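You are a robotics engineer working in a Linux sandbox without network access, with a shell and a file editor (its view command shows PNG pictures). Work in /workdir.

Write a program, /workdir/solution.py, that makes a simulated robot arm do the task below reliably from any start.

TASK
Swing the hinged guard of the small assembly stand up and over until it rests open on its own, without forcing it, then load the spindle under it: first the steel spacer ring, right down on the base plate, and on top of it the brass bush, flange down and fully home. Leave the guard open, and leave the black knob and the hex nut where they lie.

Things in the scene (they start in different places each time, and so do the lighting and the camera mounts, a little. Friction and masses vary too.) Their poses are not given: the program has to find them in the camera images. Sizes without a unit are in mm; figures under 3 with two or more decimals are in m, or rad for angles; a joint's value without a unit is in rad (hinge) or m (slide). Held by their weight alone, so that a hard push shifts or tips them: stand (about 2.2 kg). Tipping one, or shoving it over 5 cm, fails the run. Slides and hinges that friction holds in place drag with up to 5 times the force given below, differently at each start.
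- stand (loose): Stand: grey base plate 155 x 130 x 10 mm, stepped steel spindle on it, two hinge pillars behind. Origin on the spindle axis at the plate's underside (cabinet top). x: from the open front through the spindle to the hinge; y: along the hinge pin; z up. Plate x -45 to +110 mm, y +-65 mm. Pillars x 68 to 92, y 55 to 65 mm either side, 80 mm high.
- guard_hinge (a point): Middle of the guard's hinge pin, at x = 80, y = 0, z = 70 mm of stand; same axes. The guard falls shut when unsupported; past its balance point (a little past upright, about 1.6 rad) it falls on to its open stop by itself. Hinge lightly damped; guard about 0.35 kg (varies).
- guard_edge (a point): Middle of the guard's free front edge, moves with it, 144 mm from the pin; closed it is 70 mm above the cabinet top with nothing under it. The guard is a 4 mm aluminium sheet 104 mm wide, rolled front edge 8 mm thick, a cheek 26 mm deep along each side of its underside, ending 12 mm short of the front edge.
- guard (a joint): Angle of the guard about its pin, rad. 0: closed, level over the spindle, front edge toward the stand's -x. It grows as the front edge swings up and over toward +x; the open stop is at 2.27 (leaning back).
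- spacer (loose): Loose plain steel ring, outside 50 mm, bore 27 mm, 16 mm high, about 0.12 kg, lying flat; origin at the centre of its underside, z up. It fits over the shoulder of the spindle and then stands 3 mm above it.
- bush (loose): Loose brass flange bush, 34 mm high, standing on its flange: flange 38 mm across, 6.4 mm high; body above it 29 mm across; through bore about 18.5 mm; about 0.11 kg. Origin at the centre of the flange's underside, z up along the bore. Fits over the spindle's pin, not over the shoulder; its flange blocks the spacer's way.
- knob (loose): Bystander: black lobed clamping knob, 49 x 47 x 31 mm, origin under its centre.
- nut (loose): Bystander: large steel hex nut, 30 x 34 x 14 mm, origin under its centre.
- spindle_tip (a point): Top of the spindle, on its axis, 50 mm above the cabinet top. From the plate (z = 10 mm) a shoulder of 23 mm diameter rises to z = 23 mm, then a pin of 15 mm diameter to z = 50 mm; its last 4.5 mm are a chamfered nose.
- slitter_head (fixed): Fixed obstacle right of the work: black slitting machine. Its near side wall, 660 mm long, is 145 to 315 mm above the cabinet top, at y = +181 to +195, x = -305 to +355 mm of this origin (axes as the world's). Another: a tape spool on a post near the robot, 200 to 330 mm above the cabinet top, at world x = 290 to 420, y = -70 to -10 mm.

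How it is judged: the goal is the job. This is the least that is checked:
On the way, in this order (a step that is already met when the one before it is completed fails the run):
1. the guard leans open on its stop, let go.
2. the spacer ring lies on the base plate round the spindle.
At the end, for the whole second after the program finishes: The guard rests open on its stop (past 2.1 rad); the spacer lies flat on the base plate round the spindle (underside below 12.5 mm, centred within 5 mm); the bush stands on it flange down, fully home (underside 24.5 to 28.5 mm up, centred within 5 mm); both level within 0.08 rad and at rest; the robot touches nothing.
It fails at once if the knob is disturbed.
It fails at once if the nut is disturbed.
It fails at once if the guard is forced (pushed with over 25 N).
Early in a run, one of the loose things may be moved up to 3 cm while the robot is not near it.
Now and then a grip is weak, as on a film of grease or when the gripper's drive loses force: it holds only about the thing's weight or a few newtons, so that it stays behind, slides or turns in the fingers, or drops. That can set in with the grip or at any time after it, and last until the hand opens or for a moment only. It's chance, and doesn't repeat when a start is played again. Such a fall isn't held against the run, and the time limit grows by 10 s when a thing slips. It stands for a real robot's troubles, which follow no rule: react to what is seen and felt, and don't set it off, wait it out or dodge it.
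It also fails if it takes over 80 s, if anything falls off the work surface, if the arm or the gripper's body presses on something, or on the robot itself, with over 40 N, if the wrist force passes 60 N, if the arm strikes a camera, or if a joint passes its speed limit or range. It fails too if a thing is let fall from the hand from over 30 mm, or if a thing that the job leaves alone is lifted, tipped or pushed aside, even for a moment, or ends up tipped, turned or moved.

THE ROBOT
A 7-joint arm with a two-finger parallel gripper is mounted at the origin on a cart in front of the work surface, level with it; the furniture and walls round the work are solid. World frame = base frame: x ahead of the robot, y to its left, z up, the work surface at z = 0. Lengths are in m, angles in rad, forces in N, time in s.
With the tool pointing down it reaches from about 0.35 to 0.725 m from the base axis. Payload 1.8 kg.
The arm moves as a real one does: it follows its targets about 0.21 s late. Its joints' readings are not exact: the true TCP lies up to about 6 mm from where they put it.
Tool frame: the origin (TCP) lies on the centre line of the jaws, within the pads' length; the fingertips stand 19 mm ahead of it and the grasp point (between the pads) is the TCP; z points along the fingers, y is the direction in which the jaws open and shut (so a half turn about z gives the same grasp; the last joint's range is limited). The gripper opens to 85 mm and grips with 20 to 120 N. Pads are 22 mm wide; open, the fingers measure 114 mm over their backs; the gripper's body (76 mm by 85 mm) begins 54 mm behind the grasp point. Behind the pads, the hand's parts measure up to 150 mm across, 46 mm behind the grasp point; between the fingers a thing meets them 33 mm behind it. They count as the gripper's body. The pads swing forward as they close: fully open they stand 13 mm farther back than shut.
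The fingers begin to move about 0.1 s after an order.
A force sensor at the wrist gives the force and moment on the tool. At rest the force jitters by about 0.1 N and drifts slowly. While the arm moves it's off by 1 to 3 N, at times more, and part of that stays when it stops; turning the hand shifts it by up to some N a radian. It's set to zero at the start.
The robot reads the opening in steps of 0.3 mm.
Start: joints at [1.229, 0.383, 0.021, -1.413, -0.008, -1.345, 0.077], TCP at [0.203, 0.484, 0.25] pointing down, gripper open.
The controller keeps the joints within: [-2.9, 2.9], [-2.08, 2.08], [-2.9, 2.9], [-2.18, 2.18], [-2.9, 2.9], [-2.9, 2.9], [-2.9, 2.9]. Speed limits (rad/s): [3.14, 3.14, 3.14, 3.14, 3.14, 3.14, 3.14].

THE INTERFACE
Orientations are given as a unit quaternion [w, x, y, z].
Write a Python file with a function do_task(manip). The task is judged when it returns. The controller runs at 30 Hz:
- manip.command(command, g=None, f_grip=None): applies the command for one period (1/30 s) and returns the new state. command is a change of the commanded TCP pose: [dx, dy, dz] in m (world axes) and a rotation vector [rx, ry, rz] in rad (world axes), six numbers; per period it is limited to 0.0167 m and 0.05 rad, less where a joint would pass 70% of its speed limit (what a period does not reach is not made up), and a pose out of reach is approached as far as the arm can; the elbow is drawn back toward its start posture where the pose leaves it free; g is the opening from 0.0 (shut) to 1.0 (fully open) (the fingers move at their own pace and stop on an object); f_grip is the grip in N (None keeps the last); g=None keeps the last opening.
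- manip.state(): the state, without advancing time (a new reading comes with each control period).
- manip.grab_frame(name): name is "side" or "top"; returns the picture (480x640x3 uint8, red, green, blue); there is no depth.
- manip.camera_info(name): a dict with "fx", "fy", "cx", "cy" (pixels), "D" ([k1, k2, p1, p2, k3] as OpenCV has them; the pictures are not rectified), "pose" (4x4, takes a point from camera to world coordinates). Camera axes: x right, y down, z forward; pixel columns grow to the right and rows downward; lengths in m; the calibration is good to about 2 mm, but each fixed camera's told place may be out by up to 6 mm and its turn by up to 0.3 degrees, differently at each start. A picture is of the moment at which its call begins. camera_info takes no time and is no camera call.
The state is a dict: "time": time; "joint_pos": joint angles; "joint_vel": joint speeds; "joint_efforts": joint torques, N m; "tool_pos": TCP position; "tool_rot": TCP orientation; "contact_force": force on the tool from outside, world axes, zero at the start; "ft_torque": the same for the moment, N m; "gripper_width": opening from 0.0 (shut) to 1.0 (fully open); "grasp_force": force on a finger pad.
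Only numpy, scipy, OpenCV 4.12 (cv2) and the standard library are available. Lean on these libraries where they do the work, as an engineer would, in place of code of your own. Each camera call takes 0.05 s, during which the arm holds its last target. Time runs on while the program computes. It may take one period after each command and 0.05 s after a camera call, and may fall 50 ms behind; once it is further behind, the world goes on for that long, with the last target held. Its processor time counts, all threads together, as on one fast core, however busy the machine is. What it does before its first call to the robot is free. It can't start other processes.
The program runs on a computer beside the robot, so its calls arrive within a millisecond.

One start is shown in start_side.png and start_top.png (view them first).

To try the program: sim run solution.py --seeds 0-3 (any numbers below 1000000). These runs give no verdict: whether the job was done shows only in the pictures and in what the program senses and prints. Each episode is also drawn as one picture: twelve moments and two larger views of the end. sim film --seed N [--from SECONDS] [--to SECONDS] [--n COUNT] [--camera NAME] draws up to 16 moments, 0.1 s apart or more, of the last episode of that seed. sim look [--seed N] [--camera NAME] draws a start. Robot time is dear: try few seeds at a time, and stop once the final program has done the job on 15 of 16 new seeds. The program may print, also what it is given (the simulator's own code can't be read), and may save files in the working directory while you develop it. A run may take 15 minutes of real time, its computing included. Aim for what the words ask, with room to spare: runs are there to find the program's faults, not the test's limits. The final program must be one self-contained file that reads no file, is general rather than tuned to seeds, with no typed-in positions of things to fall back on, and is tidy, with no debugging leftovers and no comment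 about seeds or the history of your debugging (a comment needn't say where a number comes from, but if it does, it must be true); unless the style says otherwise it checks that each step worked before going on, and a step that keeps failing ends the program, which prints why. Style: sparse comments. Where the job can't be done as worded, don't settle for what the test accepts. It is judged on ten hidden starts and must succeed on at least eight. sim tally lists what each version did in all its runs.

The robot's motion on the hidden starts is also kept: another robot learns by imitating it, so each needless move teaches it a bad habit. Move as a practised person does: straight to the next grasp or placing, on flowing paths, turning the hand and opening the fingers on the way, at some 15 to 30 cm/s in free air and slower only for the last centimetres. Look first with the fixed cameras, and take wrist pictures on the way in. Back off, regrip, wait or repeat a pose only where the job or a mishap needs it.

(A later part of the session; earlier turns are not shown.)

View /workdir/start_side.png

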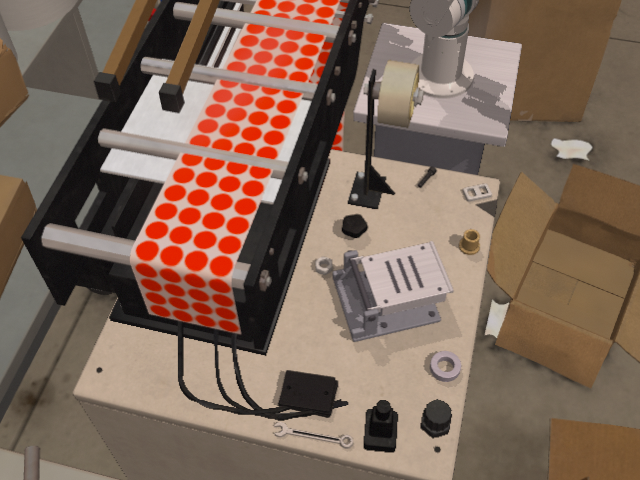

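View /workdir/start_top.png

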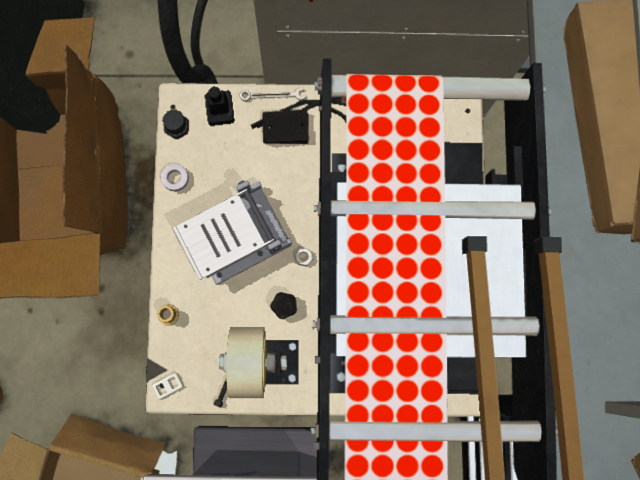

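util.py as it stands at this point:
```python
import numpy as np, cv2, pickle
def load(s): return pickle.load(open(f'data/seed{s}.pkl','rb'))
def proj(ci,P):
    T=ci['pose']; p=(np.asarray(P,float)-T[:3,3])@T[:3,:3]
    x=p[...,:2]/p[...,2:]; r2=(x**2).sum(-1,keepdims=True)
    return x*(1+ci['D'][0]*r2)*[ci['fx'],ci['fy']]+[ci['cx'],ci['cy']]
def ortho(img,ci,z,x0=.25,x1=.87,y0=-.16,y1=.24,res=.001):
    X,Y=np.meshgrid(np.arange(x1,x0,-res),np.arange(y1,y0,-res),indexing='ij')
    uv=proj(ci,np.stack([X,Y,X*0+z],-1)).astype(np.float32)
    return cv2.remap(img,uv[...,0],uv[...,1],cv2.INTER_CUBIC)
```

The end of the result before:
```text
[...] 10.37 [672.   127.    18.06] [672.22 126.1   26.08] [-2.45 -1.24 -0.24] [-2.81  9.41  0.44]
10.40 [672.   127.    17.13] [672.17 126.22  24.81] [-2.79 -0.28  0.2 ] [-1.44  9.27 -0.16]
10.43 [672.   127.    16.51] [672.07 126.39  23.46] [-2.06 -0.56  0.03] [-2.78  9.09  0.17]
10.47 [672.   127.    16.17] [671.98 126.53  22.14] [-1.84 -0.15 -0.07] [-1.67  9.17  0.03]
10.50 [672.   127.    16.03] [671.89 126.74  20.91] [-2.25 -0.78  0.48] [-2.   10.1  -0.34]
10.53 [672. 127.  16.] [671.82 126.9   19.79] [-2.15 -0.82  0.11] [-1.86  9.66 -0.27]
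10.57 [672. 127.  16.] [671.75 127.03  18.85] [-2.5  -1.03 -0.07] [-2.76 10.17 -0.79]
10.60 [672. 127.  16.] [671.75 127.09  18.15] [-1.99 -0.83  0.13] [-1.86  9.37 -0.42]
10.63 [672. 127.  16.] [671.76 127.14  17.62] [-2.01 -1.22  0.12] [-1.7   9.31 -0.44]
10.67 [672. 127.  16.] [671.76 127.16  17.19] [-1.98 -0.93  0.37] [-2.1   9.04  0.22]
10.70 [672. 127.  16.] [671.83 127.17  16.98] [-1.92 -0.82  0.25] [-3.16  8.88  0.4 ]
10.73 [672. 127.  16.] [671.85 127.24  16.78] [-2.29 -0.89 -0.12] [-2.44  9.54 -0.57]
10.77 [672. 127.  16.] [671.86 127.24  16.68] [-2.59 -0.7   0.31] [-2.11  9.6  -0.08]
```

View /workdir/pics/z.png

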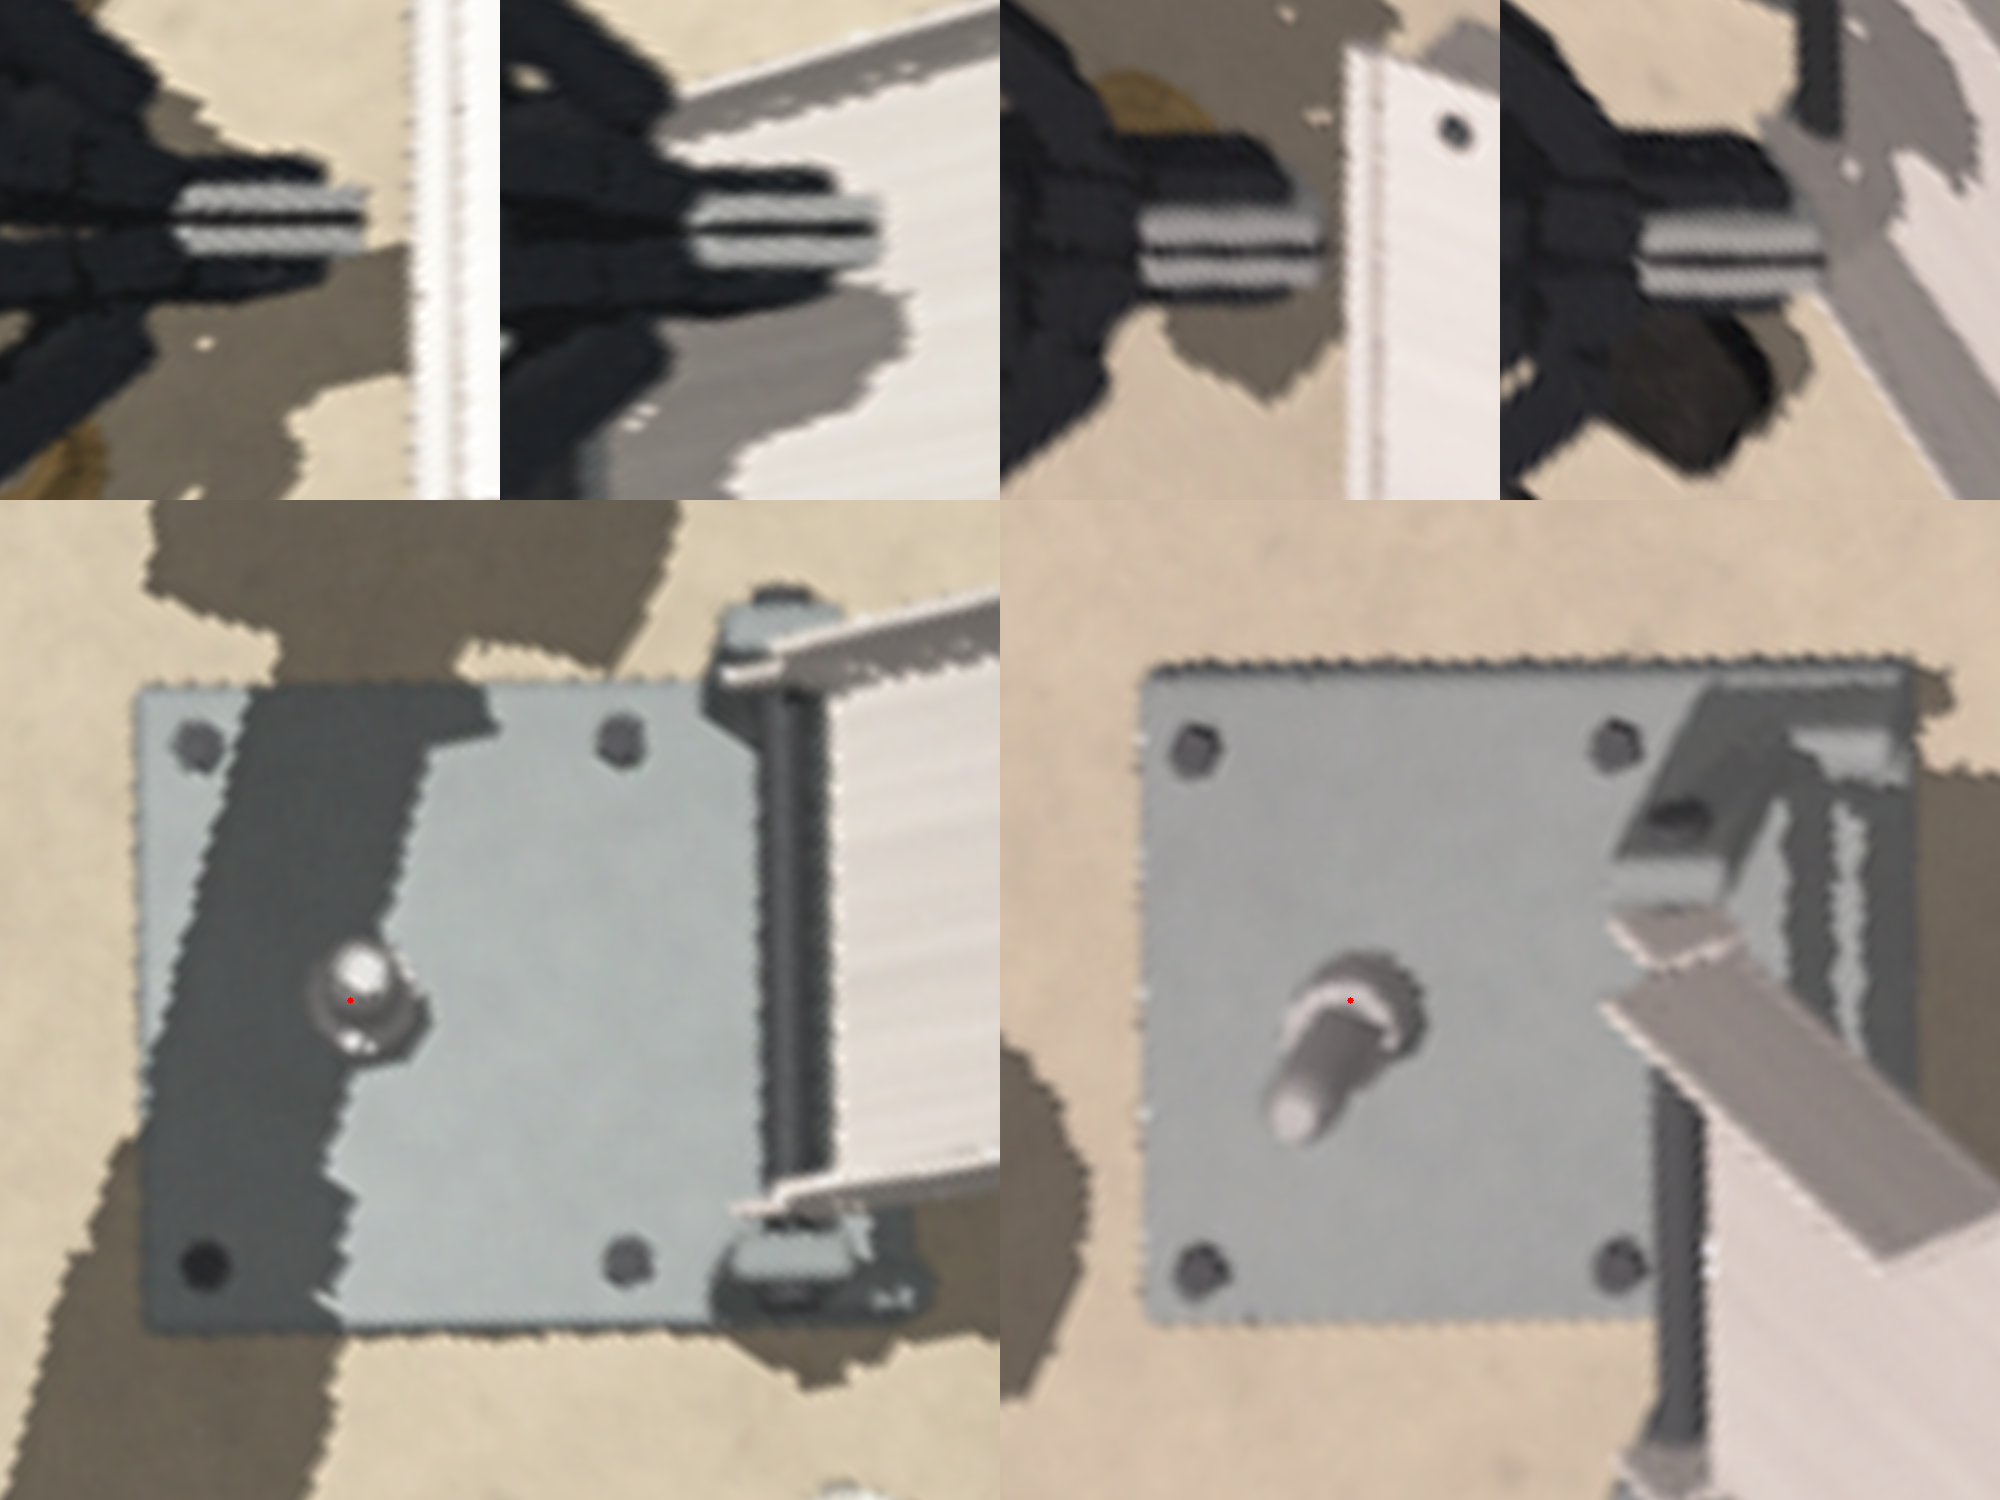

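```bash
cd /workdir; cat > part_vision.py <<'E'
"""Open the stand's guard, then load the spindle with the spacer ring and the brass bush."""
from collections import deque, namedtuple

import cv2
import numpy as np
from scipy.spatial.transform import Rotation

cv2.setNumThreads(1)

MM = 1e-3
UP = np.array([0.0, 0.0, 1.0])
CAMERAS = ("side", "top")
WORK_AREA = (0.33, 0.80, -0.14, 0.20)  # x and y range that is searched

HINGE_X, HINGE_Z, GUARD_LENGTH, GUARD_STOP = 0.080, 0.070, 0.144, 2.27
PLATE_Z, PIN_Z = 0.010, 0.050
PAD_AHEAD, PAD_HALF_WIDTH = 0.019, 0.011

# tubes: (outer radius, z from, z to); grip_z: TCP above the underside; seat_z: underside when home
Part = namedtuple("Part", "name tubes bore grip_z seat_z")
SPACER = Part("spacer", ((0.025, 0.0, 0.016),), 0.0135, 0.019, 0.010)
BUSH = Part("bush", ((0.019, 0.0, 0.0064), (0.0145, 0.0064, 0.034)), 0.00925, 0.030, 0.026)


class Failure(Exception):
    pass


def heading(yaw):
    return np.array([np.cos(yaw), np.sin(yaw), 0.0])


def turn_z(yaw):
    return Rotation.from_euler("z", yaw).as_matrix()


# ---------------------------------------------------------------- edge models
# A model is an (n, 2, 3) array: points on an edge, each with a neighbour just along that edge.

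def line(a, b, n):
    a, b = np.array(a, float), np.array(b, float)
    points = a + np.outer((np.arange(n) + 0.5) / n, b - a)
    return np.stack([points, points + 0.01 * (b - a)], 1)


def circle(x, y, z, radius, n):
    t = np.linspace(0, 2 * np.pi, n, endpoint=False)[:, None] + [0, 0.01]
    return np.stack([x + radius * np.cos(t), y + radius * np.sin(t), np.full_like(t, z)], -1)


def rectangle(x0, x1, y0, y1, z, nx, ny):
    return np.vstack([line((x0, y, z), (x1, y, z), nx) for y in (y0, y1)]
                     + [line((x, y0, z), (x, y1, z), ny) for x in (x0, x1)])


SHUT_GUARD = MM * np.vstack(
    [rectangle(x - 3.3, x + 3.3, -32.5, 32.5, 72, 2, 7) for x in (-16, 4, 24)]
    + [circle(x, y, 72.5, 3, 10) for x in (-43, 49) for y in (-43, 43)])
PLATE_SCREWS = MM * np.vstack([circle(x, y, 11.5, 5, 16) for x in (-33, 52) for y in (-52, 52)])
BARE_PLATE = np.vstack([PLATE_SCREWS, MM * line((-45, -62, 9), (-45, 62, 9), 16)]
                       + [MM * line((-42, y, 9), (60, y, 9), 12) for y in (-65, 65)])
# The bright sides of the shut pads, in the tool frame.
PADS = MM * np.vstack([line((-11, y, -17), (-11, y, 17), 10) for y in (-1.6, 1.6)]
                      + [line((-11, y, -17), (-11, y, 10), 8) for y in (-7.2, 7.2)]
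                      + [line((-11, y, -18.5), (-11, y + 4, -18.5), 6) for y in (-6.4, 2.4)]
                      + [line((-11, -1.5, 19), (-11, 1.5, 19), 3)])


def guard_outline(angle):
    edges = np.vstack([line((-147, -50, 0), (-147, 50, 0), 20)]
                      + [line((-140, y, 0), (-20, y, 0), 12) for y in (-52, 52)]
                      + [line((-130, y, -26), (-20, y, -26), 12) for y in (-52, 52)])
    return MM * edges @ Rotation.from_euler("y", angle).as_matrix().T + [HINGE_X, 0, HINGE_Z]


def part_outline(part, sight):
    """Edges of a part that show from the direction `sight`, given in the part's frame."""
    across = np.cross(sight, UP)
    across /= np.linalg.norm(across)
    edges = [circle(0, 0, z, part.bore, 24) for z in (0, part.tubes[-1][2])]
    for radius, z0, z1 in part.tubes:
        edges += [circle(0, 0, z, radius, 36) for z in (z0, z1) if z == z1 or z == 0]
        n = int((z1 - z0) * np.hypot(*sight[:2]) / 0.003)
        edges += [line(s * radius * across + z0 * UP, s * radius * across + z1 * UP, n)
                  for s in (-1, 1) if n]
    edges = np.vstack(edges)
    ray = edges[:, :1] + np.arange(1, 50)[:, None] * MM * sight
    r, z = np.hypot(ray[..., 0], ray[..., 1]), ray[..., 2]
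    hidden = np.any([(r > part.bore + 1e-4) & (r < radius - 1e-4) & (z > z0) & (z < z1)
                     for radius, z0, z1 in part.tubes], (0, 2))
    return edges[~hidden]


# ---------------------------------------------------------------- pictures

class Camera:
    def __init__(self, info):
        self.rot, self.pos = info["pose"][:3, :3].copy(), info["pose"][:3, 3].copy()
        self.focal = np.array([info["fx"], info["fy"]])
        self.centre = np.array([info["cx"], info["cy"]])
        self.k1 = info["D"][0]

    def project(self, points):
        p = (points - self.pos) @ self.rot
        xy = p[..., :2] / p[..., 2:]
        return xy * (1 + self.k1 * (xy ** 2).sum(-1, keepdims=True)) * self.focal + self.centre

    def sight(self, point):
        return (self.pos - point) / np.linalg.norm(self.pos - point)


class View:
    """A picture with its colour edges, whose direction is coded by the doubled angle."""

    def __init__(self, camera, picture):
        self.camera, self.picture = camera, picture
        r, g, b = cv2.split(cv2.GaussianBlur(picture.astype(np.float32), (0, 0), 0.6))
        grey = (r + g + b) / 3 + 15
        cos2 = sin2 = energy = 0
        for channel in (np.sqrt(grey) / 6, 2 * (r - b) / grey):
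            gx, gy = (cv2.Scharr(channel, cv2.CV_32F, d, 1 - d, scale=1 / 32) for d in (1, 0))
            cos2, sin2, energy = cos2 + gx * gx - gy * gy, sin2 + 2 * gx * gy, energy + gx * gx + gy * gy
        edges = cv2.merge([cos2, sin2])
        self.coarse = edges / (energy + 0.04 ** 2)[..., None]
        self.fine = edges / (np.sqrt(energy) + 0.02)[..., None]

    def scores(self, model, shifts, fine=False):
        """How well the model, in world coordinates, lies on edges for each of the shifts."""
        pixels = self.camera.project(model)
        along = pixels[:, 1] - pixels[:, 0]
        angle = 2 * np.arctan2(along[:, 1], along[:, 0])
        weights = -np.stack([np.cos(angle), np.sin(angle)], 1).astype(np.float32)
        middle = model[:, 0].mean(0)
        moves = (self.camera.project(middle + shifts) - self.camera.project(middle)).astype(np.float32)
        maps = (moves[:, i, None] + pixels[None, :, 0, i].astype(np.float32) for i in (0, 1))
        samples = cv2.remap(self.fine if fine else self.coarse, *maps, cv2.INTER_LINEAR)
        return samples.reshape(len(shifts), -1) @ weights.ravel() / len(model)


def grid(reach, step, axes=((1, 0, 0), (0, 1, 0))):
    ticks = np.arange(-reach, reach + step / 2, step)
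    return np.stack(np.meshgrid(*[ticks] * len(axes)), -1).reshape(-1, len(axes)) @ np.array(axes)


Fit = namedtuple("Fit", "pos yaw score")


def search(views, model_for, pos, yaws, shifts, fine=False):
    """Best of the given poses; model_for(view, pos, yaw) gives the model in world coordinates."""
    table = np.array([np.mean([v.scores(model_for(v, pos, yaw), shifts, fine) for v in views], 0)
                      for yaw in yaws])
    i, j = np.unravel_index(table.argmax(), table.shape)
    return Fit(pos + shifts[j], yaws[i], table[i, j])


def rigid(model):
    return lambda view, pos, yaw: model @ turn_z(yaw).T + pos


def upright(part):
    return lambda view, pos, yaw: part_outline(part, view.camera.sight(pos)) + pos
E
cat > t1.py <<'E'
from part_vision import *
import pickle,time,proto
from util import load
np.set_printoptions(precision=1,suppress=True,linewidth=200)
def ref(vs,mf,f,dy):
    for r,st,k in((.004,.001,1),(.001,.00025,.3)):
        f=search(vs,mf,f.pos,f.yaw+k*dy*np.arange(-3,4) if dy else [0],grid(r,st),True)
    return f._replace(score=search(vs,mf,f.pos,[f.yaw],np.zeros((1,3))).score)
for s in range(12):
    d=load(s); out=[]
    for n in CAMERAS:
        t=time.time(); v=View(Camera(d[n][1]),d[n][0]); t1=time.time()-t
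        S=proto.stand(*d[n]); f=ref([v],rigid(SHUT_GUARD),Fit(np.r_[S[:2],0],S[2],0),.01)
        o=[(f.pos[:2]-S[:2])*1e3,round(np.degrees(f.yaw),1),'%.2f'%f.score]
        for p in(SPACER,BUSH):
            t=time.time()
            fs=[search([v],upright(p),np.array([x,y,0]),[0],grid(.04,.002)) for x in np.arange(.37,.8,.08) for y in np.arange(-.1,.2,.08)]
            fs.sort(key=lambda f:-f.score); t2=time.time()-t
            g=ref([v],upright(p),fs[0],0); sec=[q for q in fs if np.linalg.norm(q.pos-g.pos)>.02][0]
            o+=[(g.pos-f.pos)[:2]*1e3,'%.2f/%.2f'%(g.score,sec.score)]
        print(s,n[0],*o,'%.3f %.3f'%(t1,t2))
ci,fr,log,S=pickle.load(open('data/p0.pkl','rb'))
for n in CAMERAS:
  for tag,st,im in fr:
    v=View(Camera(ci[n]),im[n]); R=Rotation.from_quat(st['tool_rot'],scalar_first=True).as_matrix()
    o=[]
    for m in(SHUT_GUARD,BARE_PLATE,PLATE_SCREWS,guard_outline(2.27)):
        f=search([v],rigid(m),np.r_[S[:2],0],S[2]+np.arange(-2,3)*.03,grid(.012,.002)); f=ref([v],rigid(m),f,.01)
        o+=[f.pos[:2]*1e3,round(np.degrees(f.yaw),1),'%.2f |'%f.score]
    if tag in('pre','over','over2'):
        mf=lambda v,p,y:PADS@R.T+p; ax=v.camera.rot.T[:2]
        f=search([v],mf,st['tool_pos'],[0],grid(.02,.001,ax)); g=search([v],mf,f.pos,[0],grid(.002,.0002,ax),True); o+=[ax@(g.pos-st['tool_pos'])*1e3,f.score,R[2,0]]
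    print(n,tag,*o)
E
python3 t1.py
```

```text
0 s [0.2 0.3] -54.8 0.87 [ 93.4 102.6] 0.84/0.53 [-100.1   93.6] 0.87/0.47 0.015 0.041
0 t [0. 0.] -54.9 0.88 [ 93.9 103.5] 0.88/0.56 [-99.9  94. ] 0.87/0.65 0.006 0.048
1 s [0.2 0.3] -50.0 0.85 [ 63.  104.4] 0.87/0.57 [-162.   111.4] 0.88/0.50 0.007 0.043
1 t [-0.2  0. ] -50.0 0.87 [ 63.3 104.9] 0.89/0.56 [-162.2  111.6] 0.89/0.66 0.007 0.050
2 s [-0.2 -0.3] -64.2 0.87 [-136.5   92.8] 0.79/0.47 [94.  98.1] 0.85/0.39 0.006 0.042
2 t [0.2 0. ] -64.6 0.87 [-136.9   95.4] 0.83/0.56 [94.6 98.4] 0.84/0.69 0.006 0.046
3 s [0.5 0.3] -57.7 0.87 [ 81.2 114.8] 0.83/0.59 [-155.1  124.3] 0.89/0.52 0.006 0.037
3 t [-0.5 -0.3] -57.7 0.86 [ 80.7 115.4] 0.85/0.59 [-157.   124.4] 0.88/0.65 0.005 0.039
4 s [0. 0.] -50.2 0.85 [-131.8  110.2] 0.84/0.54 [104.2  97.4] 0.87/0.47 0.006 0.038
4 t [-0.2 -0.3] -50.6 0.87 [-129.6  110.9] 0.85/0.59 [104.2  96.4] 0.80/0.67 0.006 0.040
5 s [0.2 0.3] -59.4 0.86 [-147.5  105.8] 0.80/0.54 [ 87.2 117.3] 0.88/0.43 0.006 0.038
5 t [-0.2  0. ] -59.5 0.87 [-146.8  106. ] 0.88/0.60 [ 87.4 116.2] 0.82/0.64 0.006 0.040
6 s [0.5 0.3] -53.3 0.87 [100.7  71.4] 0.83/0.58 [-136.3   91.9] 0.89/0.54 0.006 0.037
6 t [0. 0.] -53.4 0.85 [101.2  71.6] 0.88/0.58 [-138.6   91.4] 0.88/0.69 0.006 0.037
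7 s [0. 0.] -68.6 0.86 [-105.6  119.2] 0.78/0.54 [ 91.9 103.2] 0.88/0.40 0.007 0.038
7 t [-0.2 -0.3] -68.5 0.87 [-104.9  119.2] 0.88/0.58 [ 91.8 104. ] 0.86/0.66 0.006 0.042
8 s [0.2 0. ] -58.7 0.85 [63.4 81. ] 0.87/0.53 [-155.9   79. ] 0.87/0.52 0.007 0.039
8 t [-0.5  0. ] -58.7 0.87 [63.  80.9] 0.92/0.60 [-156.2   79.1] 0.81/0.68 0.006 0.041
9 s [0.2 0.3] -48.6 0.86 [56.1 80.9] 0.83/0.53 [-128.6   80.7] 0.89/0.47 0.006 0.037
9 t [0. 0.] -49.0 0.85 [57.7 80.6] 0.87/0.58 [-128.6   82.1] 0.84/0.68 0.006 0.039
10 s [0. 0.] -53.0 0.86 [ 96.9 105.6] 0.87/0.46 [-101.3  100.6] 0.85/0.49 0.006 0.043
10 t [-0.2 -0.3] -53.0 0.85 [ 97.6 105.5] 0.91/0.55 [-100.9  101.2] 0.89/0.66 0.007 0.049
11 s [0. 0.] -48.0 0.86 [ 98.3 103.8] 0.78/0.42 [-137.2  100.3] 0.78/0.42 0.007 0.040
11 t [-0.2 -0.3] -48.2 0.87 [ 98.2 103. ] 0.88/0.54 [-137.5  100.5] 0.85/0.65 0.008 0.046
side start [569.2  26.4] -54.8 0.87 | [569.7  25.1] -53.5 0.37 | [569.5  25.6] -53.9 0.37 | [571.   30.4] -58.3 0.12 |
side pre [569.2  26.4] -54.8 0.87 | [569.7  25.1] -53.5 0.37 | [569.5  25.6] -53.9 0.37 | [571.   30.4] -58.3 0.12 | [ 2.8 -2. ] 0.8313246 -0.7047920356345646
side mid [562.5  13.6] -53.9 0.41 | [571.2  21.9] -52.4 0.38 | [570.7  22.6] -53.5 0.45 | [570.5  29.9] -58.4 0.11 |
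side over [581.5  28.1] -51.7 0.10 | [570.2  23.6] -54.7 0.83 | [570.   23.6] -54.7 0.81 | [572.2  25.9] -55.0 0.72 | [ 1.8 -3.4] 0.837067 -0.7064624472867332
side over2 [579.5  32.1] -53.1 0.12 | [570.2  23.6] -54.7 0.83 | [570.   23.6] -54.7 0.81 | [572.   25.4] -54.8 0.73 | [ 1.6 -3.4] 0.806974 -0.7064800999011362
side hover [574.2  30.6] -55.2 0.17 | [570.2  23.6] -54.7 0.79 | [570.   23.6] -54.7 0.81 | [571.7  24.9] -54.8 0.81 |
side low [572.7  28.9] -52.8 0.16 | [569.7  24.1] -54.3 0.68 | [569.7  24.1] -54.3 0.69 | [571.7  24.9] -54.8 0.81 |
side grip [573.5  30.4] -56.9 0.16 | [569.7  24.1] -54.3 0.67 | [569.7  23.9] -54.3 0.65 | [571.7  24.9] -54.8 0.81 |
side lift [573.2  27.9] -54.3 0.19 | [570.2  23.6] -54.7 0.78 | [570.   23.4] -54.5 0.78 | [571.7  24.9] -54.8 0.81 |
side spin [571.2  31.9] -57.5 0.10 | [570.2  24.4] -55.2 0.62 | [570.   23.6] -54.7 0.61 | [572.   25.4] -54.8 0.80 |
side spin2 [573.7  26.6] -59.8 0.12 | [570.2  23.6] -54.7 0.63 | [570.   23.4] -54.5 0.68 | [572.   25.4] -54.8 0.80 |
side spin3 [568.   27.9] -60.9 0.10 | [570.   23.6] -54.7 0.51 | [570.   23.6] -54.8 0.43 | [572.   25.4] -54.8 0.80 |
side blow [573.7  29.4] -55.8 0.14 | [570.2  23.6] -54.5 0.85 | [570.2  23.4] -54.5 0.83 | [571.7  24.9] -54.8 0.81 |
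side bgrip [573.5  29.4] -55.0 0.14 | [570.2  23.6] -54.5 0.85 | [570.2  23.4] -54.5 0.83 | [571.7  24.9] -54.8 0.81 |
side bspin [581.   19.6] -49.9 0.12 | [570.2  23.9] -55.0 0.61 | [570.   23.9] -54.8 0.60 | [572.   25.4] -54.8 0.80 |
top start [575.7  22.9] -54.9 0.88 | [575.5  23.4] -55.0 0.47 | [575.7  23.4] -54.9 0.43 | [555.5  19.9] -59.5 0.16 |
top pre [575.7  22.9] -54.9 0.88 | [575.7  23.6] -55.2 0.47 | [575.7  23.4] -55.1 0.43 | [555.5  19.9] -59.5 0.16 | [-0.8 -6.4] 0.8186437 -0.7047920356345646
top mid [585.   20.4] -54.3 0.21 | [576.5  20.9] -54.5 0.45 | [576.7  20.9] -54.5 0.44 | [556.   16.9] -59.2 0.14 |
top over [560.5  38.6] -53.7 0.08 | [576.5  19.9] -54.7 0.48 | [577.   19.9] -54.9 0.46 | [576.   28.4] -54.7 0.53 | [ 1.4 -5. ] 0.7735282 -0.7064624472867332
top over2 [561.5  38.9] -53.9 0.06 | [576.2  19.6] -54.7 0.48 | [577.   19.9] -54.8 0.46 | [579.2  24.6] -55.2 0.56 | [ 1.6 -5. ] 0.7896327 -0.7064800999011362
top hover [577.   41.4] -56.4 0.14 | [576.5  19.9] -54.8 0.89 | [576.7  19.9] -54.8 0.89 | [579.2  24.6] -55.2 0.62 |
top low [572.7  12.9] -51.6 0.10 | [576.5  19.9] -54.8 0.89 | [576.7  19.9] -54.8 0.89 | [579.   24.4] -55.0 0.62 |
top grip [572.7  13.1] -51.9 0.11 | [576.5  19.9] -54.8 0.89 | [576.7  19.9] -54.8 0.89 | [579.2  24.6] -55.2 0.62 |
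top lift [572.2  10.1] -49.6 0.12 | [576.7  19.9] -55.0 0.86 | [576.7  19.6] -54.8 0.84 | [579.   24.4] -55.0 0.62 |
top spin [560.5  12.1] -51.6 0.18 | [576.7  19.6] -54.8 0.53 | [576.7  19.6] -54.8 0.48 | [579.2  24.6] -55.2 0.62 |
top spin2 [581.7  34.4] -56.8 0.04 | [576.   20.1] -54.1 0.46 | [576.7  19.9] -54.7 0.45 | [579.2  24.6] -55.2 0.62 |
top spin3 [572.2  37.6] -52.1 0.09 | [576.5  19.9] -54.5 0.50 | [576.7  19.6] -54.7 0.50 | [579.2  24.6] -55.2 0.62 |
top blow [572.5  13.1] -51.6 0.06 | [576.5  19.6] -54.7 0.91 | [576.7  19.6] -54.7 0.91 | [579.   24.4] -55.0 0.62 |
top bgrip [572.5  13.1] -51.6 0.06 | [576.5  19.6] -54.7 0.91 | [576.7  19.6] -54.7 0.92 | [579.   24.4] -55.0 0.62 |
top bspin [560.   18.6] -57.1 0.15 | [576.5  19.9] -54.5 0.54 | [576.7  19.9] -54.5 0.49 | [579.2  24.6] -55.2 0.62 |
```

```bash
cd /workdir; cat > part_scene.py <<'E'


def refine(views, model_for, fit, turn=0.0, axes=((1, 0, 0), (0, 1, 0))):
    for reach, step, k in ((3 * MM, MM, 1.0), (0.75 * MM, 0.25 * MM, 0.35)):
        yaws = fit.yaw + k * turn * (np.arange(-2, 3) if turn else np.zeros(1))
        fit = search(views, model_for, fit.pos, yaws, grid(reach, step, axes), fine=True)
    score = max(search([v], model_for, fit.pos, [fit.yaw], np.zeros((1, 3))).score for v in views)
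    return fit._replace(score=score)


def scan(views, model_for, z, yaws=(0.0,), step=2 * MM):
    """Best fit anywhere in the work area."""
    x0, x1, y0, y1 = WORK_AREA
    return max((search(views, model_for, np.array([x, y, z]), yaws, grid(0.042, step))
                for x in np.arange(x0 + 0.04, x1, 0.08) for y in np.arange(y0 + 0.04, y1, 0.08)),
               key=lambda fit: fit.score)


class Scene:
    """Where things are, in the robot's own coordinates once the cameras are registered."""

    def __init__(self, arm):
        self.arm = arm
        self.cameras = [Camera(arm.manip.camera_info(name)) for name in CAMERAS]
        self.views, self.hand_poses, self.parts = [], [], {}
        self.look()
        self.first_views = self.views
        self.stand = self.find_stand()
        for part in (SPACER, BUSH):
            self.parts[part] = scan(self.views, upright(part), 0.0)

    @property
    def floor(self):
        return self.stand.pos[2]

    def look(self):
        self.views, self.hand_poses = [], []
        for name, camera in zip(CAMERAS, self.cameras):
            self.hand_poses.append((self.arm.pos, self.arm.rot))
            self.views.append(View(camera, self.arm.manip.grab_frame(name)))
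            self.arm.tick()

    def on_stand(self, x, y, z):
        return self.stand.pos + turn_z(self.stand.yaw) @ [x, y, z]

    def find_stand(self):
        slots = scan(self.views[1:], rigid(SLOTS[::2]), 0.0, np.arange(0, np.pi, 0.1), 3 * MM)
        fit = max((search(self.views[1:], rigid(SHUT_GUARD), slots.pos,
                          slots.yaw + half + np.arange(-3, 4) * 0.03, grid(0.03, 2 * MM))
                   for half in (0, -np.pi)), key=lambda f: f.score)
        fits = [refine([v], rigid(SHUT_GUARD),
                       search([v], rigid(SHUT_GUARD), fit.pos, [fit.yaw], grid(0.03, 2 * MM)), 0.01)
                for v in self.views]
        if min(f.score for f in fits) < SEEN:
            raise Failure("the stand with its guard shut is not to be seen")
        return Fit(*(np.mean(values, 0) for values in zip(*fits)))

    def register(self):
        """Move each camera so that it shows the shut pads where the robot says they are."""
        for view, (pos, rot) in zip(self.views, self.hand_poses):
            pads, axes = rigid(PADS @ rot.T), view.camera.rot.T[:2]
            fit = search([view], pads, pos, [0.0], grid(0.02, MM, axes))
            fit = refine([view], pads, fit, axes=axes)
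            if fit.score < SEEN:
                raise Failure("the finger pads are not to be seen")
            view.camera.pos -= fit.pos - pos

    def track_shut_stand(self):
        model = rigid(SHUT_GUARD)
        fit = search(self.views[1:], model, self.stand.pos,
                     self.stand.yaw + np.arange(-4, 5) * 0.04, grid(0.045, 2.5 * MM))
        self.arm.tick()
        fit = search(self.views, model, fit.pos, [fit.yaw], grid(0.01, 2 * MM, np.eye(3)))
        fit = refine(self.views, model, fit, 0.012, np.eye(3))
        if fit.score < SEEN:
            raise Failure("lost sight of the stand")
        self.stand = fit

    def track_open_stand(self):
        model = rigid(BARE_PLATE)
        fit = search(self.views, model, self.stand.pos,
                     self.stand.yaw + np.arange(-2, 3) * 0.04, grid(0.036, 2 * MM))
        fit = refine(self.views, rigid(PLATE_SCREWS), fit, 0.01)
        if fit.score > 0.45:
            self.stand = fit
        self.arm.tick()

    def guard_is_open(self):
        fits = [search(self.views, rigid(guard_outline(angle)), self.stand.pos, [self.stand.yaw],
                       grid(6 * MM, 1.5 * MM)).score for angle in (GUARD_STOP, 2.05, 1.8, 0.0)]
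        return fits[0] == max(fits) and fits[0] > 0.35

    def track_part(self, part):
        """Look for a part near where it was, then everywhere; None if it isn't seen standing."""
        model = upright(part)
        known = self.parts[part]
        fit = search(self.views, model, np.r_[known.pos[:2], self.floor], [0.0], grid(0.05, 2 * MM))
        fit = refine(self.views, model, fit)
        # The first pictures are free of the arm's shadow: better, as long as the part has stayed.
        first = refine(self.first_views, model, fit)
        if np.linalg.norm(first.pos - fit.pos) < 3 * MM and first.score > 0.72:
            fit = first._replace(score=max(first.score, fit.score)) if fit.score > 0.45 else fit
        self.arm.tick()
        if fit.score < SEEN:
            return None
        self.parts[part] = fit
        return fit.pos

    def height_on_spindle(self, part):
        """Fit of a part that sits level round the spindle, at whatever height."""
        seat = self.on_stand(0, 0, part.seat_z)
        shifts = (grid(4 * MM, MM)[:, None] + np.arange(-4, 26)[:, None] * MM * UP).reshape(-1, 3)
        fit = search(self.views, upright(part), seat, [0.0], shifts)
        fit = refine(self.views, upright(part), fit, axes=np.eye(3))
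        return fit._replace(pos=fit.pos - seat)

    def grasp_yaw(self, part, pos):
        """Hand yaw nearest the stand's that leaves room for the open fingers."""
        turns = np.linspace(-np.pi / 2, np.pi / 2, 37)
        reach = opening_for(part) / 2
        finger = np.array([(x, s * y, 0) for x in (-0.012, 0.012) for s in (-1, 1)
                           for y in (reach, reach + 0.018)])
        other = self.parts[BUSH if part is SPACER else SPACER].pos
        costs = []
        for turn in turns:
            points = pos + finger @ turn_z(self.stand.yaw + turn).T
            local = (points - self.stand.pos) @ turn_z(self.stand.yaw)
            plate = np.linalg.norm(np.maximum(abs(local[:, :2] - [0.0325, 0]) - [0.0775, 0.065], 0), axis=1)
            room = min(plate.min(), np.linalg.norm((points - other)[:, :2], axis=1).min() - 0.025)
            costs.append(abs(turn) + 400 * max(0.010 - room, 0))
        return self.stand.yaw + turns[np.argmin(costs)]


# ---------------------------------------------------------------- motion
# A hand pose is (x, y, z, yaw, tilt): the fingers lean by tilt toward yaw, the jaws lie across it.

def hand_rotation(yaw, tilt):
    return Rotation.from_euler("ZY", [yaw, np.pi - tilt])


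class Arm:
    """Runs straight lines through a smoothing window, which rounds corners and limits acceleration."""

    WINDOW = np.hanning(11)[1:-1] / np.hanning(11).sum()

    def __init__(self, manip):
        self.manip, self.state = manip, manip.state()
        self.goal = np.r_[START_TCP, np.arctan2(-self.rot[1, 0], -self.rot[0, 0]), 0.0]
        self.sent = self.goal
        self.recent = deque([self.goal] * len(self.WINDOW), len(self.WINDOW))
        self.wrenches = deque(maxlen=8)
        self.opening, self.grip = MAX_OPENING, 40.0

    @property
    def pos(self):
        return self.state["tool_pos"]

    @property
    def rot(self):
        return Rotation.from_quat(self.state["tool_rot"], scalar_first=True).as_matrix()

    @property
    def width(self):
        return self.state["gripper_width"] * MAX_OPENING

    def tick(self):
        self.recent.append(self.goal)
        pose = self.WINDOW @ np.array(self.recent)
        turn = hand_rotation(*pose[3:]) * hand_rotation(*self.sent[3:]).inv()
        self.state = self.manip.command(np.r_[pose[:3] - self.sent[:3], turn.as_rotvec()],
                                        self.opening / MAX_OPENING, self.grip)
        self.sent = pose
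        self.wrenches.append(np.r_[self.state["contact_force"], self.state["ft_torque"]])

    def wait(self, ticks):
        for _ in range(ticks):
            self.tick()

    def go(self, pos, speed, yaw=None, tilt=0.0):
        start = self.goal
        change = np.r_[pos, start[3] if yaw is None else yaw, tilt] - start
        seconds = max(np.linalg.norm(change[:3]) / speed, np.linalg.norm(change[3:]) / TURN_SPEED)
        ticks = max(round(seconds / PERIOD), 1)
        for i in range(1, ticks + 1):
            self.goal = start + change * i / ticks
            self.tick()

    def arrive(self, tolerance, limit=25):
        for _ in range(limit):
            if np.linalg.norm(self.pos - self.goal[:3]) < tolerance:
                break
            self.tick()

    def jump(self, pos):
        """Set the target at once, dropping what is still in the smoothing window."""
        self.goal = np.r_[pos, self.goal[3:]]
        self.recent.extend([self.goal] * len(self.WINDOW))


def opening_for(part):
    return 2 * part.tubes[-1][0] + 0.022
E
cat > part_job.py <<'E'


# ---------------------------------------------------------------- the job

def open_guard(arm, scene):
    """Scoop the front edge up on the shut, slanting fingers and tip the guard past its balance."""
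    tilt, overlap = np.pi / 4, 0.026
    along, upper = np.array([np.sin(tilt), -np.cos(tilt)]), np.array([np.cos(tilt), np.sin(tilt)])
    hinge = np.array([HINGE_X, HINGE_Z])

    def on_arc(angle, radius):
        return hinge + radius * np.array([-np.cos(angle), np.sin(angle)])

    def tip_to(tip, speed):
        x, z = tip - PAD_AHEAD * along - PAD_HALF_WIDTH * upper
        arm.go(scene.on_stand(x, 0, z), speed, scene.stand.yaw, tilt)

    edge = on_arc(0, GUARD_LENGTH)
    arm.opening = 0.0
    tip_to(edge + [-0.065, 0.050], FAST)
    tip_to(edge + [-0.032, 0.010], 0.10)
    scene.look()
    scene.register()
    scene.track_shut_stand()
    tip_to(edge - 0.012 * upper, 0.10)
    tip_to(edge - 0.012 * upper + overlap * along, 0.10)
    # Up to 45 degrees the edge rides on the fingers' side, beyond it the tip pushes the sheet.
    for angle in np.radians(np.arange(0, 106, 7.5)):
        lead = min(angle, np.pi / 2 - tilt)
        tip = on_arc(lead, GUARD_LENGTH) + overlap * along - 0.004 * upper
        offset = tip - hinge
        tip = on_arc(np.arctan2(offset[1], -offset[0]) + angle - lead, np.linalg.norm(offset))
        tip_to(tip, 0.07 if angle < 0.1 else 0.18)


def pick(arm, scene, part):
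    pos = scene.track_part(part)
    yaw = scene.grasp_yaw(part, pos)
    arm.go(pos + (part.grip_z + 0.025) * UP, 0.18, yaw)
    arm.go(pos + part.grip_z * UP, 0.08, yaw)
    arm.arrive(2.5 * MM)
    arm.opening, arm.grip = 0.0, GRIP_FORCE
    arm.wait(14)
    return np.array([(pos - arm.pos) @ heading(yaw), 0, pos[2] - arm.pos[2]])


def place(arm, scene, part, held):
    yaw = scene.stand.yaw + np.clip(arm.goal[3] - scene.stand.yaw, -0.5, 0.5)
    offset = turn_z(yaw) @ held
    above = scene.on_stand(0, 0, PIN_Z + 0.012) - offset + TEST.get(part.name, 0)
    start = arm.goal[:3]
    toward = (above - start) * [1, 1, 0]
    toward /= np.linalg.norm(toward)
    arm.go(start + 0.02 * UP, 0.15)
    arm.go(above - 0.05 * toward + 0.004 * UP, FAST, yaw)
    arm.go(above, 0.15, yaw)
    arm.arrive(2 * MM)
    seat = scene.floor + part.seat_z - offset[2]
    for attempt in range(8):
        zero = None
        n = 0
        while True:
            depth = arm.goal[2] - seat
            arm.jump(arm.goal[:3] - 0.03 * PERIOD * UP)
            arm.tick()
            n += 1
            if n == 4 and attempt == 0:
                z0 = np.mean(list(arm.wrenches)[-4:], 0)
            if n >= 4 and (arm.wrenches[-1] - z0)[2] > 4 or depth < -0.012:
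                break
        arm.jump(np.r_[arm.goal[:2], arm.pos[2] - 0.0005])
        arm.wait(10)
        w = np.mean(list(arm.wrenches)[-4:], 0) - z0
        print(part.name, 'contact', round(arm.state['time'], 2), 'dz', round((arm.pos[2] - seat) * 1e3, 1), (arm.pos - above)[:2] * 1e3, w)
        if arm.pos[2] - seat < 0.005:
            break
        arm.go(arm.goal[:3] + 0.003 * UP - 0.5 * TEST.get(part.name, 0), 0.03)
        arm.wait(10)
    arm.opening = opening_for(part)
    arm.wait(8)


TEST = {}


def do_task(manip):
    arm = Arm(manip)
    scene = Scene(arm)
    open_guard(arm, scene)
    arm.arrive(0.01)
    for part in (SPACER, BUSH):
        pos = np.r_[scene.parts[part].pos[:2], scene.floor]
        arm.opening = opening_for(part)
        arm.go(pos + 0.11 * UP, FAST, scene.grasp_yaw(part, pos))
        scene.look()
        scene.track_open_stand()
        print(scene.stand, scene.guard_is_open(), scene.height_on_spindle(SPACER))
        held = pick(arm, scene, part)
        print(scene.parts[part], held)
        place(arm, scene, part, held)
        arm.go(scene.on_stand(0, 0, 0.10), 0.2)
    arm.go(scene.on_stand(-0.07, 0, 0.14), FAST)
    arm.arrive(0.005)
    scene.look()
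    print(scene.height_on_spindle(BUSH))
E
python3 - <<'E'
s=open('/workdir/part_vision.py').read()
s=s.replace('''SHUT_GUARD = MM * np.vstack(
    [rectangle(x - 3.3, x + 3.3, -32.5, 32.5, 72, 2, 7) for x in (-16, 4, 24)]
    + [circle(x, y, 72.5, 3, 10) for x in (-43, 49) for y in (-43, 43)])
''','''SLOTS = MM * np.vstack([rectangle(x - 3.3, x + 3.3, -32.5, 32.5, 72, 2, 7) for x in (-16, 4, 24)])
SHUT_GUARD = np.vstack([SLOTS] + [MM * circle(x, y, 72.5, 3, 10) for x in (-43, 49) for y in (-43, 43)]
                       + [MM * line((x, -45, 72), (x, 45, 72), 6) for x in (-63.5, 65)])
''')
s=s.replace('''PAD_AHEAD, PAD_HALF_WIDTH = 0.019, 0.011
''','''PAD_AHEAD, PAD_HALF_WIDTH, MAX_OPENING = 0.019, 0.011, 0.085
START_TCP = (0.203, 0.484, 0.25)  # where the controller's target begins
PERIOD = 1 / 30
FAST, TURN_SPEED, GRIP_FORCE = 0.27, 1.1, 70.0
SEEN = 0.6  # least edge score of a thing that is there
''')
open('/workdir/part_vision.py','w').write(s)
E
cat > wrap.py <<'E'


_do_task = do_task
def do_task(manip):
    import pickle, json, traceback
    np.set_printoptions(precision=4, suppress=True, linewidth=200)
    class Rec:
        log = []; frames = []
        def __getattr__(s, k): return getattr(manip, k)
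        def command(s, c, g=None, f=None):
            st = manip.command(c, g, f); s.log.append(dict(st, d=np.array(c), g=g)); return st
        def grab_frame(s, n):
            st = manip.state(); im = manip.grab_frame(n); s.frames.append((n, st, im)); return im
    r = Rec(); ci = {n: manip.camera_info(n) for n in CAMERAS}
    try: _do_task(r)
    except Exception: traceback.print_exc(file=__import__('sys').stdout)
    key = '%d' % (ci['top']['pose'][0, 3] * 1e7)
    print('rec', key)
    pickle.dump((ci, r.frames, r.log), open('/workdir/data/r%s.pkl' % key, 'wb'))
E
cat > lg.py <<'E'
import pickle,sys,numpy as np
np.set_printoptions(precision=1,suppress=True,linewidth=200,floatmode='fixed')
ci,fr,log=pickle.load(open(f'data/r{sys.argv[1]}.pkl','rb')); a,b=map(float,sys.argv[2:4]); k=int(sys.argv[4]) if len(sys.argv)>4 else 1
c=np.array([.203,.484,.25])+np.cumsum([l['d'][:3] for l in log],0)
for i,l in enumerate(log):
    if a<=l['time']<=b and i%k==0: print('%.2f'%l['time'],l['tool_pos']*1e3,(c[i]-l['tool_pos'])*1e3,l['contact_force'],l['ft_torque']*100,'w%.1f f%.0f'%(l['gripper_width']*85,l['grasp_force']))
E
cat part_vision.py part_scene.py part_job.py wrap.py > dev.py; sim run dev.py --seeds 1-2
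```

```text
seed 1: ran (20.9 s, 0.3 s of it while the program computed)
  peaks (forces smoothed over 0.04 s; joint_speed as a share of its limit): {'wrist_N': 9.95, 'joint_speed': 0.29}
  printed:
    Fit(pos=array([ 0.6233,  0.0004, -0.0037]), yaw=np.float64(-0.8868426535897928), score=np.float32(0.5529968)) False Fit(pos=array([-0.0038,  0.0005,  0.0042]), yaw=np.float64(0.0), score=np.float32(0.23077285))
    Fit(pos=array([ 0.68  ,  0.1105, -0.0037]), yaw=np.float64(0.0), score=np.float32(0.8937022)) [ 0.0003  0.     -0.0201]
    spacer contact 11.73 dz 0.1 [1.0418 0.081 ] [-0.5566 -0.1259 10.4965  0.0586  0.2922  0.0003]
    Fit(pos=array([ 0.6233,  0.0004, -0.0037]), yaw=np.float64(-0.8868426535897928), score=np.float32(0.6657582)) False Fit(pos=array([ 0.001 , -0.0003,  0.0007]), yaw=np.float64(0.0), score=np.float32(0.77906483))
    Fit(pos=array([ 0.454 ,  0.1175, -0.0037]), yaw=np.float64(0.0), score=np.float32(0.8865004)) [-0.0001  0.     -0.0307]
    bush contact 18.2 dz -0.7 [0.3175 0.6071] [-0.6124 -0.0031  7.7608  0.0877  0.1338  0.0185]
    Fit(pos=array([ 0.    , -0.0013, -0.0008]), yaw=np.float64(0.0), score=np.float32(0.8950789))
    rec 3880808
seed 2: ran (26.72 s, 0.32 s of it while the program computed)
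  peaks (forces smoothed over 0.04 s; joint_speed as a share of its limit): {'wrist_N': 10.23, 'joint_speed': 0.27}
  printed:
    Fit(pos=array([ 0.5771,  0.0079, -0.0053]), yaw=np.float64(-1.124842653589793), score=np.float32(0.81279945)) False Fit(pos=array([-0.0028, -0.0027,  0.0043]), yaw=np.float64(0.0), score=np.float32(0.27180016))
    Fit(pos=array([ 0.4458,  0.136 , -0.0053]), yaw=np.float64(0.0), score=np.float32(0.80271864)) [-0.0004  0.     -0.0201]
    spacer contact 11.55 dz 11.8 [0.5163 0.6455] [-1.4103  0.0443 11.1076  0.1635  0.2795  0.0095]
    spacer contact 12.45 dz 12.1 [0.4546 0.6906] [-0.0681 -0.0441  6.5051  0.0923  0.0358 -0.0033]
    spacer contact 13.35 dz 12.1 [0.4448 0.6682] [-0.1961 -0.0519  6.598   0.095   0.0375 -0.0054]
    spacer contact 14.25 dz 12.1 [0.4745 0.6748] [-0.135   0.0069  6.5149  0.0924  0.0369 -0.0043]
    spacer contact 15.15 dz 12.1 [0.4725 0.7351] [-0.2225  0.1014  6.5982  0.0923  0.0343 -0.001 ]
    spacer contact 16.05 dz 12.1 [0.4619 0.6946] [-0.1971  0.067   6.6391  0.0909  0.0368 -0.0018]
    spacer contact 16.95 dz 12.1 [0.4441 0.7136] [-0.166   0.0469  6.5948  0.0954  0.0326 -0.0003]
    spacer contact 17.85 dz 12.1 [0.4519 0.7089] [-0.1643  0.0669  6.4905  0.0887  0.0328 -0.0007]
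    Fit(pos=array([ 0.5766,  0.0081, -0.0053]), yaw=np.float64(-1.114842653589793), score=np.float32(0.5695869)) False Fit(pos=array([0.003 , 0.0023, 0.0013]), yaw=np.float64(0.0), score=np.float32(0.6575756))
    Fit(pos=array([ 0.669 ,  0.113 , -0.0053]), yaw=np.float64(0.0), score=np.float32(0.849289)) [-0.     0.    -0.031]
    bush contact 24.08 dz 0.2 [0.7056 0.1051] [-0.9908  0.2337  9.1286  0.0589  0.2578  0.0176]
    Fit(pos=array([ 0.    , -0.0005, -0.002 ]), yaw=np.float64(0.0), score=np.float32(0.84291095))
    rec 3743527
seed 1 drawn, picture: /workdir/pics/film_17_1.png
seed 2 drawn, picture: /workdir/pics/film_17_2.png
2 run
```

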